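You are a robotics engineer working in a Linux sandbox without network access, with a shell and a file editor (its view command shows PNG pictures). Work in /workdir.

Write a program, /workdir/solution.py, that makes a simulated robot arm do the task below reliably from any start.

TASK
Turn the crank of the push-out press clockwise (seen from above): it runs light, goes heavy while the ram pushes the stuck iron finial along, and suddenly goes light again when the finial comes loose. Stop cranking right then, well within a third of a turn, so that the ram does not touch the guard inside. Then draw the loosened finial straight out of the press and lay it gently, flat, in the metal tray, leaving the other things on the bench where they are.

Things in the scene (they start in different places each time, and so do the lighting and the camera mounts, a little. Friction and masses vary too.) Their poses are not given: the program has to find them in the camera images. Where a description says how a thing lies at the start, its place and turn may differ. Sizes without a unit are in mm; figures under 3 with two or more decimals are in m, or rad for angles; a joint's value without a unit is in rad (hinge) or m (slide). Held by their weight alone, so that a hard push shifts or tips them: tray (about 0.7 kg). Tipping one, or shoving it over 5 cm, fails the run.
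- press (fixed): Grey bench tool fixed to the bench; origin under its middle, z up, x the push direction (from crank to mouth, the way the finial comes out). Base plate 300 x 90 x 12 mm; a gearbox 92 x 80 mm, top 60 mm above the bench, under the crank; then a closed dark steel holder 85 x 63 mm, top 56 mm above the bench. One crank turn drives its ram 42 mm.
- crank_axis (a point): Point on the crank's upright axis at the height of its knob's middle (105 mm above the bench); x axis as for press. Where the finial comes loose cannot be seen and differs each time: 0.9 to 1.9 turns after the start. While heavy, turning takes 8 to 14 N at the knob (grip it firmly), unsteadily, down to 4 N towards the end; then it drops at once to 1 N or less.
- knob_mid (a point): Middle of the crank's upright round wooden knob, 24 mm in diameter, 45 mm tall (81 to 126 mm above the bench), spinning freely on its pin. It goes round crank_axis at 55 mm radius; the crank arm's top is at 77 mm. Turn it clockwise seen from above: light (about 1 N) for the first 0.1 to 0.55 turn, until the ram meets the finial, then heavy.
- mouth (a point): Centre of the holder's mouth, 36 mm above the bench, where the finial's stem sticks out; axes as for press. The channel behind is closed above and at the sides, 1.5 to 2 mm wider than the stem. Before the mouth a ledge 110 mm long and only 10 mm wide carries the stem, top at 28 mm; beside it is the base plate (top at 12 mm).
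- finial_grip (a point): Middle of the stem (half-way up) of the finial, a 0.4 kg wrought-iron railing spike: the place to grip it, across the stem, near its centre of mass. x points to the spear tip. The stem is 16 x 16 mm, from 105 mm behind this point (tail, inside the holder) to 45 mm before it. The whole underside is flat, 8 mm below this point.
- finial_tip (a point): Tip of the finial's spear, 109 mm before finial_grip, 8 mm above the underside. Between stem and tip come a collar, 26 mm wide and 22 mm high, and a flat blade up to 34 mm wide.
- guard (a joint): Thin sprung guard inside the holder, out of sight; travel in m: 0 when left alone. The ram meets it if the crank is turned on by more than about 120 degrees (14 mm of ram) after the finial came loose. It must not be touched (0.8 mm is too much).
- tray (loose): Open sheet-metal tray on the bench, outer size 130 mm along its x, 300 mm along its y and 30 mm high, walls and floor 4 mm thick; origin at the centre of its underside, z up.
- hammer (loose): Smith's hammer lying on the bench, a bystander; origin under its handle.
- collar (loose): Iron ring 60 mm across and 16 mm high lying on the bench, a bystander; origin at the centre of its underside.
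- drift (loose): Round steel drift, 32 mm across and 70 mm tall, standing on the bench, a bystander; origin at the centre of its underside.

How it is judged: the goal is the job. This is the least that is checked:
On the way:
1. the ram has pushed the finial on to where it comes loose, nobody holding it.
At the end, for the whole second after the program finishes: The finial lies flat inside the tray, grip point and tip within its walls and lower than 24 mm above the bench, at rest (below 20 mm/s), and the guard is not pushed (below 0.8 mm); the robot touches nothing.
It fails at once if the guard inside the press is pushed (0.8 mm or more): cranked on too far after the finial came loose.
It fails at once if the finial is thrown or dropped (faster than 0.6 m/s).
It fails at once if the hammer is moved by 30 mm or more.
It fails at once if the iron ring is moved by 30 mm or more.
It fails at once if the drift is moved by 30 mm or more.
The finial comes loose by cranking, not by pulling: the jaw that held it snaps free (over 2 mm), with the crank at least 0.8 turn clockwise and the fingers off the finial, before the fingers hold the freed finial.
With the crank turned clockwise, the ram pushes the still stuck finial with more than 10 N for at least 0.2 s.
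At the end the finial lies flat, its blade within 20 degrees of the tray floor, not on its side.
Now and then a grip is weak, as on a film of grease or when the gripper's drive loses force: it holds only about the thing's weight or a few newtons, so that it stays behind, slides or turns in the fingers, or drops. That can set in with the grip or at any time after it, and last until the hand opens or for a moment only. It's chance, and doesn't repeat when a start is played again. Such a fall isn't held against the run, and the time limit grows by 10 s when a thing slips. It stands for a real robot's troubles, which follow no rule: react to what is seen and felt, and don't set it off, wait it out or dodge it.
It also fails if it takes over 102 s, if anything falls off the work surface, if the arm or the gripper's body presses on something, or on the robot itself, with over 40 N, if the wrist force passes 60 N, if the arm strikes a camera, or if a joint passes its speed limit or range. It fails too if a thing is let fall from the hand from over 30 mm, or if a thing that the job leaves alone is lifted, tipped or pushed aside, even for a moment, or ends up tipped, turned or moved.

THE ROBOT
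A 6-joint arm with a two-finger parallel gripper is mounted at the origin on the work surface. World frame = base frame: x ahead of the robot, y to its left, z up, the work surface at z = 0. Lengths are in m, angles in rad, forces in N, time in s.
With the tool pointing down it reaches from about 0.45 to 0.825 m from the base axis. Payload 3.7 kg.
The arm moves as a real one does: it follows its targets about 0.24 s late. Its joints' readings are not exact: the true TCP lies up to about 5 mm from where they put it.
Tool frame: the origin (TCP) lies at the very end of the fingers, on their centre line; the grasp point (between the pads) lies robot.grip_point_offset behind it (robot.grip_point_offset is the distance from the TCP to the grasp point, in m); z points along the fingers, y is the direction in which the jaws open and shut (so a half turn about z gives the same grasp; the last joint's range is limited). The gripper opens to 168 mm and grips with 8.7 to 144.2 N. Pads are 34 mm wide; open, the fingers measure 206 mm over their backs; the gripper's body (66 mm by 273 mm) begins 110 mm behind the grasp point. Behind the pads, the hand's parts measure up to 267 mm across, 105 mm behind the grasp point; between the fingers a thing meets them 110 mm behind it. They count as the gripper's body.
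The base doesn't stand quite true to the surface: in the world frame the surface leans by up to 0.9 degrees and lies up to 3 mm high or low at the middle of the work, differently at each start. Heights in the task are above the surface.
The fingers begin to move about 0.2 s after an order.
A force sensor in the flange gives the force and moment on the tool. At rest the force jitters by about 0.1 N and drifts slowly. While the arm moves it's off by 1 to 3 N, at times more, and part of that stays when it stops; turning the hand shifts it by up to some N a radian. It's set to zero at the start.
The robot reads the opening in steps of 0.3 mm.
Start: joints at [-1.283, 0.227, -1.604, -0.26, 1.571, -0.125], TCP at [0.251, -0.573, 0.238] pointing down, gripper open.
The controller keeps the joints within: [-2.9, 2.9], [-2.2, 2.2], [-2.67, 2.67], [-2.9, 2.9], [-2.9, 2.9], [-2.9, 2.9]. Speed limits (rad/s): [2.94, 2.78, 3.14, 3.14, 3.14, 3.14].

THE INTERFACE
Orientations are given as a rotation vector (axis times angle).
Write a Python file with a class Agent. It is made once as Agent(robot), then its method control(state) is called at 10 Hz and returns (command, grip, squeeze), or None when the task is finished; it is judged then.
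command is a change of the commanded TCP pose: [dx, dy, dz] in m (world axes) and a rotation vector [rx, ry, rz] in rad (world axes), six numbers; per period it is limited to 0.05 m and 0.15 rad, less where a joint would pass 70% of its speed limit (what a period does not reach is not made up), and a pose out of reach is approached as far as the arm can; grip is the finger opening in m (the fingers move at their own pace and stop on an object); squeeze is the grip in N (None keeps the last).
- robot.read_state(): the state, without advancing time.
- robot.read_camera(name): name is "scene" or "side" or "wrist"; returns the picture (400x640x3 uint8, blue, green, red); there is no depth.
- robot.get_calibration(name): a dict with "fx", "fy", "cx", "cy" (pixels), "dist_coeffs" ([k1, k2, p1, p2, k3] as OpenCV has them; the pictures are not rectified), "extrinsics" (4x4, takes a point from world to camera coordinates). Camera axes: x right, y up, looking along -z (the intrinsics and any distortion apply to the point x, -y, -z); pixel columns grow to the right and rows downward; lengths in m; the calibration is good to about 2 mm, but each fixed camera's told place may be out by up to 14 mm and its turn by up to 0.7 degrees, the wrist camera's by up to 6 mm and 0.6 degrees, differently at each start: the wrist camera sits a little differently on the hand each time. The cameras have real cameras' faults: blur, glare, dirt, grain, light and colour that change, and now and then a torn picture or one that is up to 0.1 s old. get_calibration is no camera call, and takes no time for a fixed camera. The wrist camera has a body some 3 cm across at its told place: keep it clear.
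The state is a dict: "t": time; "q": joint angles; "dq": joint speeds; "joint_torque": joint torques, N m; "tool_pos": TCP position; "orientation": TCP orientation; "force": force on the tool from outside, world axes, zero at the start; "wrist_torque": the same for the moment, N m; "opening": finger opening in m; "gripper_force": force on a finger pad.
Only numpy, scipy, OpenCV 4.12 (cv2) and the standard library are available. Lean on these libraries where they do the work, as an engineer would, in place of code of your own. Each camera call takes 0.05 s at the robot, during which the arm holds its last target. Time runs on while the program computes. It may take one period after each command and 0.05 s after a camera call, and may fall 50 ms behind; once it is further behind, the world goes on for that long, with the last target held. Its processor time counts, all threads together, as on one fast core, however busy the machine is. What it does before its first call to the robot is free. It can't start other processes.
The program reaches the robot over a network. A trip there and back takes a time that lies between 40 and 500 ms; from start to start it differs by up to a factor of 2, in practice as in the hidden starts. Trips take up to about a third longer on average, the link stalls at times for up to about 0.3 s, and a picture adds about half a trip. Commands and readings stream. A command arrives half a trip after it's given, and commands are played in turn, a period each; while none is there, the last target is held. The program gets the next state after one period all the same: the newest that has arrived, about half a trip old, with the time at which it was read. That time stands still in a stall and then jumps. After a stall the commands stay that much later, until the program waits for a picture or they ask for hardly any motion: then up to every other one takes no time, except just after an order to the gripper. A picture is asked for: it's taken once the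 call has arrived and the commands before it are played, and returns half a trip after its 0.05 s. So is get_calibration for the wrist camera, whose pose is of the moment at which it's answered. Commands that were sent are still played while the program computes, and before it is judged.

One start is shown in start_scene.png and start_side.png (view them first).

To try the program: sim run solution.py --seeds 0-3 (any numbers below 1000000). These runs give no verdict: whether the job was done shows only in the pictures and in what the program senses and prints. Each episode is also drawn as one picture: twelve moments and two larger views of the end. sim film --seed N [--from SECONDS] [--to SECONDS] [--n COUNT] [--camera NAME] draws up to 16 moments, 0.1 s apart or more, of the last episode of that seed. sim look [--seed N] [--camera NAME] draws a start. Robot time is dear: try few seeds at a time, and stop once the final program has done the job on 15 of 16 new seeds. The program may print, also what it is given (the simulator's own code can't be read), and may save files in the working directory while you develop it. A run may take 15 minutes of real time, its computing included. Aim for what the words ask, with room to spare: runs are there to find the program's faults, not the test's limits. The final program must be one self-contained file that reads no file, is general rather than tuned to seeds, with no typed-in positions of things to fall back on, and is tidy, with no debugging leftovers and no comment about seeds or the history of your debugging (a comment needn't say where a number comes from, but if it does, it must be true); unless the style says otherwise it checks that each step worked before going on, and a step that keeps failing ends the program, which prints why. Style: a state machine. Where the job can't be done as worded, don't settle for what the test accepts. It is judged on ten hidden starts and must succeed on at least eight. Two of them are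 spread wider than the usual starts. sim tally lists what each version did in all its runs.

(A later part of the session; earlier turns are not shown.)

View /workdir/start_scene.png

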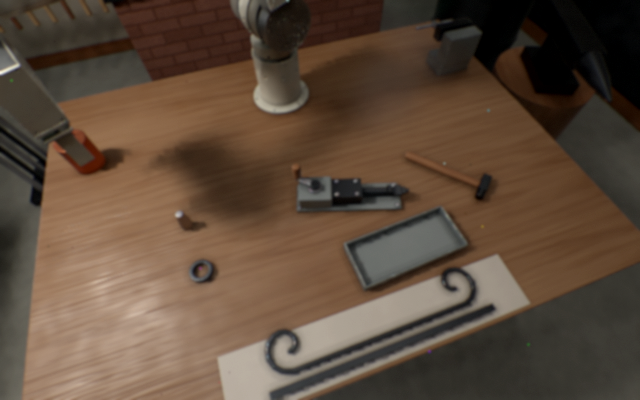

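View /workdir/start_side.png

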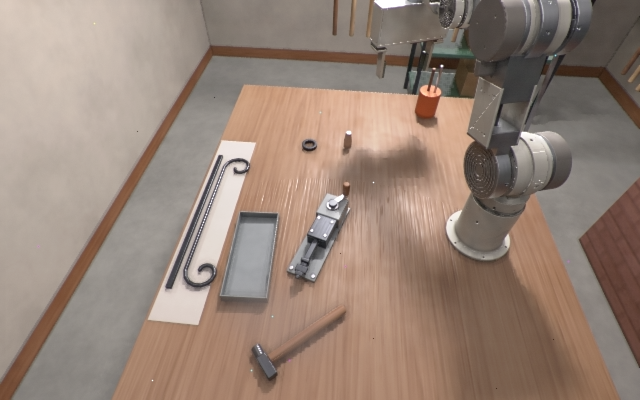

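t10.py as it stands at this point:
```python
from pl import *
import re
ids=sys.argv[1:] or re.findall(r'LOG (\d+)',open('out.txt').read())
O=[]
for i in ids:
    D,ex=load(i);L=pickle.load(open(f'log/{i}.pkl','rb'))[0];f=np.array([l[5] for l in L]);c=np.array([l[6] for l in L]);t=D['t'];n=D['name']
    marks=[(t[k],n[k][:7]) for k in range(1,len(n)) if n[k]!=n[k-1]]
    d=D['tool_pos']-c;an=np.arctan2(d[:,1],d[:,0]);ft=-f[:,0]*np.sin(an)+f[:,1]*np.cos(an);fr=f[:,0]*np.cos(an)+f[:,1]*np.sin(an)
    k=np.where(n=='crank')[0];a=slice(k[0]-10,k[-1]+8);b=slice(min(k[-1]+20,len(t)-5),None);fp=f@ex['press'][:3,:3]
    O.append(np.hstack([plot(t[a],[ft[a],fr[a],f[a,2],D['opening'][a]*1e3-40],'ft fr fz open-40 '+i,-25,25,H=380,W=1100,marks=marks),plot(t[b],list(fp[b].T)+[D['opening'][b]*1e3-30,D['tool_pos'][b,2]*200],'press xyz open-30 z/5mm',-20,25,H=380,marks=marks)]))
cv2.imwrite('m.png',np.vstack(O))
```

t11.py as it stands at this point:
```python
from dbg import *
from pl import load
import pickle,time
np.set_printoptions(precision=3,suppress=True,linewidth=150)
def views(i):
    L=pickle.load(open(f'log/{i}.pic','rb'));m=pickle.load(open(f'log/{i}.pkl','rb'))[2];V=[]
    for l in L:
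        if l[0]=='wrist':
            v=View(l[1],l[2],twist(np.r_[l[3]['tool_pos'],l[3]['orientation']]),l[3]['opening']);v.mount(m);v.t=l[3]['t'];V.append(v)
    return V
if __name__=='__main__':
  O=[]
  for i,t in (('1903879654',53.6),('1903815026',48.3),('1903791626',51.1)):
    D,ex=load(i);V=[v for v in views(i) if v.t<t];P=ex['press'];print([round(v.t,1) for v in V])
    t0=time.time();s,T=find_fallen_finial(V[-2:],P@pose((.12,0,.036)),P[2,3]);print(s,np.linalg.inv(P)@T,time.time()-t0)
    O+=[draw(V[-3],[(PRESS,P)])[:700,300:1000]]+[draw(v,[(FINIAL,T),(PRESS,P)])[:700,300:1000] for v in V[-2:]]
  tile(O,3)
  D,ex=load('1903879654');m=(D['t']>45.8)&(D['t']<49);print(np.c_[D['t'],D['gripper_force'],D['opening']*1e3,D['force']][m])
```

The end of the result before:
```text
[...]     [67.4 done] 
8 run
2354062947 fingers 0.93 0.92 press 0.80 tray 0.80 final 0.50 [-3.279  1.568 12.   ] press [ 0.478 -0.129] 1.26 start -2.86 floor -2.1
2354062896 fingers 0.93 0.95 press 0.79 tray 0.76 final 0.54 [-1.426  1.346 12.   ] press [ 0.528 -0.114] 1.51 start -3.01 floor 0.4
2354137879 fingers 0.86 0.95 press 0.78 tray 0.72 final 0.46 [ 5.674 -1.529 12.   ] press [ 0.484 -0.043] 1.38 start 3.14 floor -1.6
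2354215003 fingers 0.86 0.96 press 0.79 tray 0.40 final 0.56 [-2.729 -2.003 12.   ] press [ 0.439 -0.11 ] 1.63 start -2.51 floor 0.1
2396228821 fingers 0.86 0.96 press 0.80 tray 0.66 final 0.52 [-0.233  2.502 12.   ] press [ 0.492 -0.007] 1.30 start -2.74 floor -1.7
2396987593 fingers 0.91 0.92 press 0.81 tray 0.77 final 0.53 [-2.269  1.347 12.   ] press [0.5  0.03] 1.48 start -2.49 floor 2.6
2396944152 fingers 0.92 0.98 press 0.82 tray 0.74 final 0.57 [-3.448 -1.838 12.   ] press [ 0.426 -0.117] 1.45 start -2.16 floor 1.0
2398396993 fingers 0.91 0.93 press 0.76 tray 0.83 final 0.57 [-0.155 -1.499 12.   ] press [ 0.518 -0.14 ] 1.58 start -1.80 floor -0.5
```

```bash
cd /workdir; python3 t10.py; grep drawn out.txt; python3 - <<'E'
import re,subprocess
from t11 import *
ids=re.findall(r'LOG (\d+)',open('out.txt').read())
O=[]
for i in ids:
    D,ex=load(i);V=views(i);O.append(draw(V[-1],[(TRAY,ex['tray'])])[:660,420:900])
import shutil;shutil.copy('m.png','m1.png');tile(O,4)
E
```

View /workdir/m1.png

View /workdir/m.png

```text
seed 100 drawn, picture: /workdir/pics/film_42_100.png
seed 101 drawn, picture: /workdir/pics/film_42_101.png
seed 102 drawn, picture: /workdir/pics/film_42_102.png
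seed 103 drawn, picture: /workdir/pics/film_42_103.png
seed 104 drawn, picture: /workdir/pics/film_42_104.png
seed 105 drawn, picture: /workdir/pics/film_42_105.png
seed 106 drawn, picture: /workdir/pics/film_42_106.png
seed 107 drawn, picture: /workdir/pics/film_42_107.png
```

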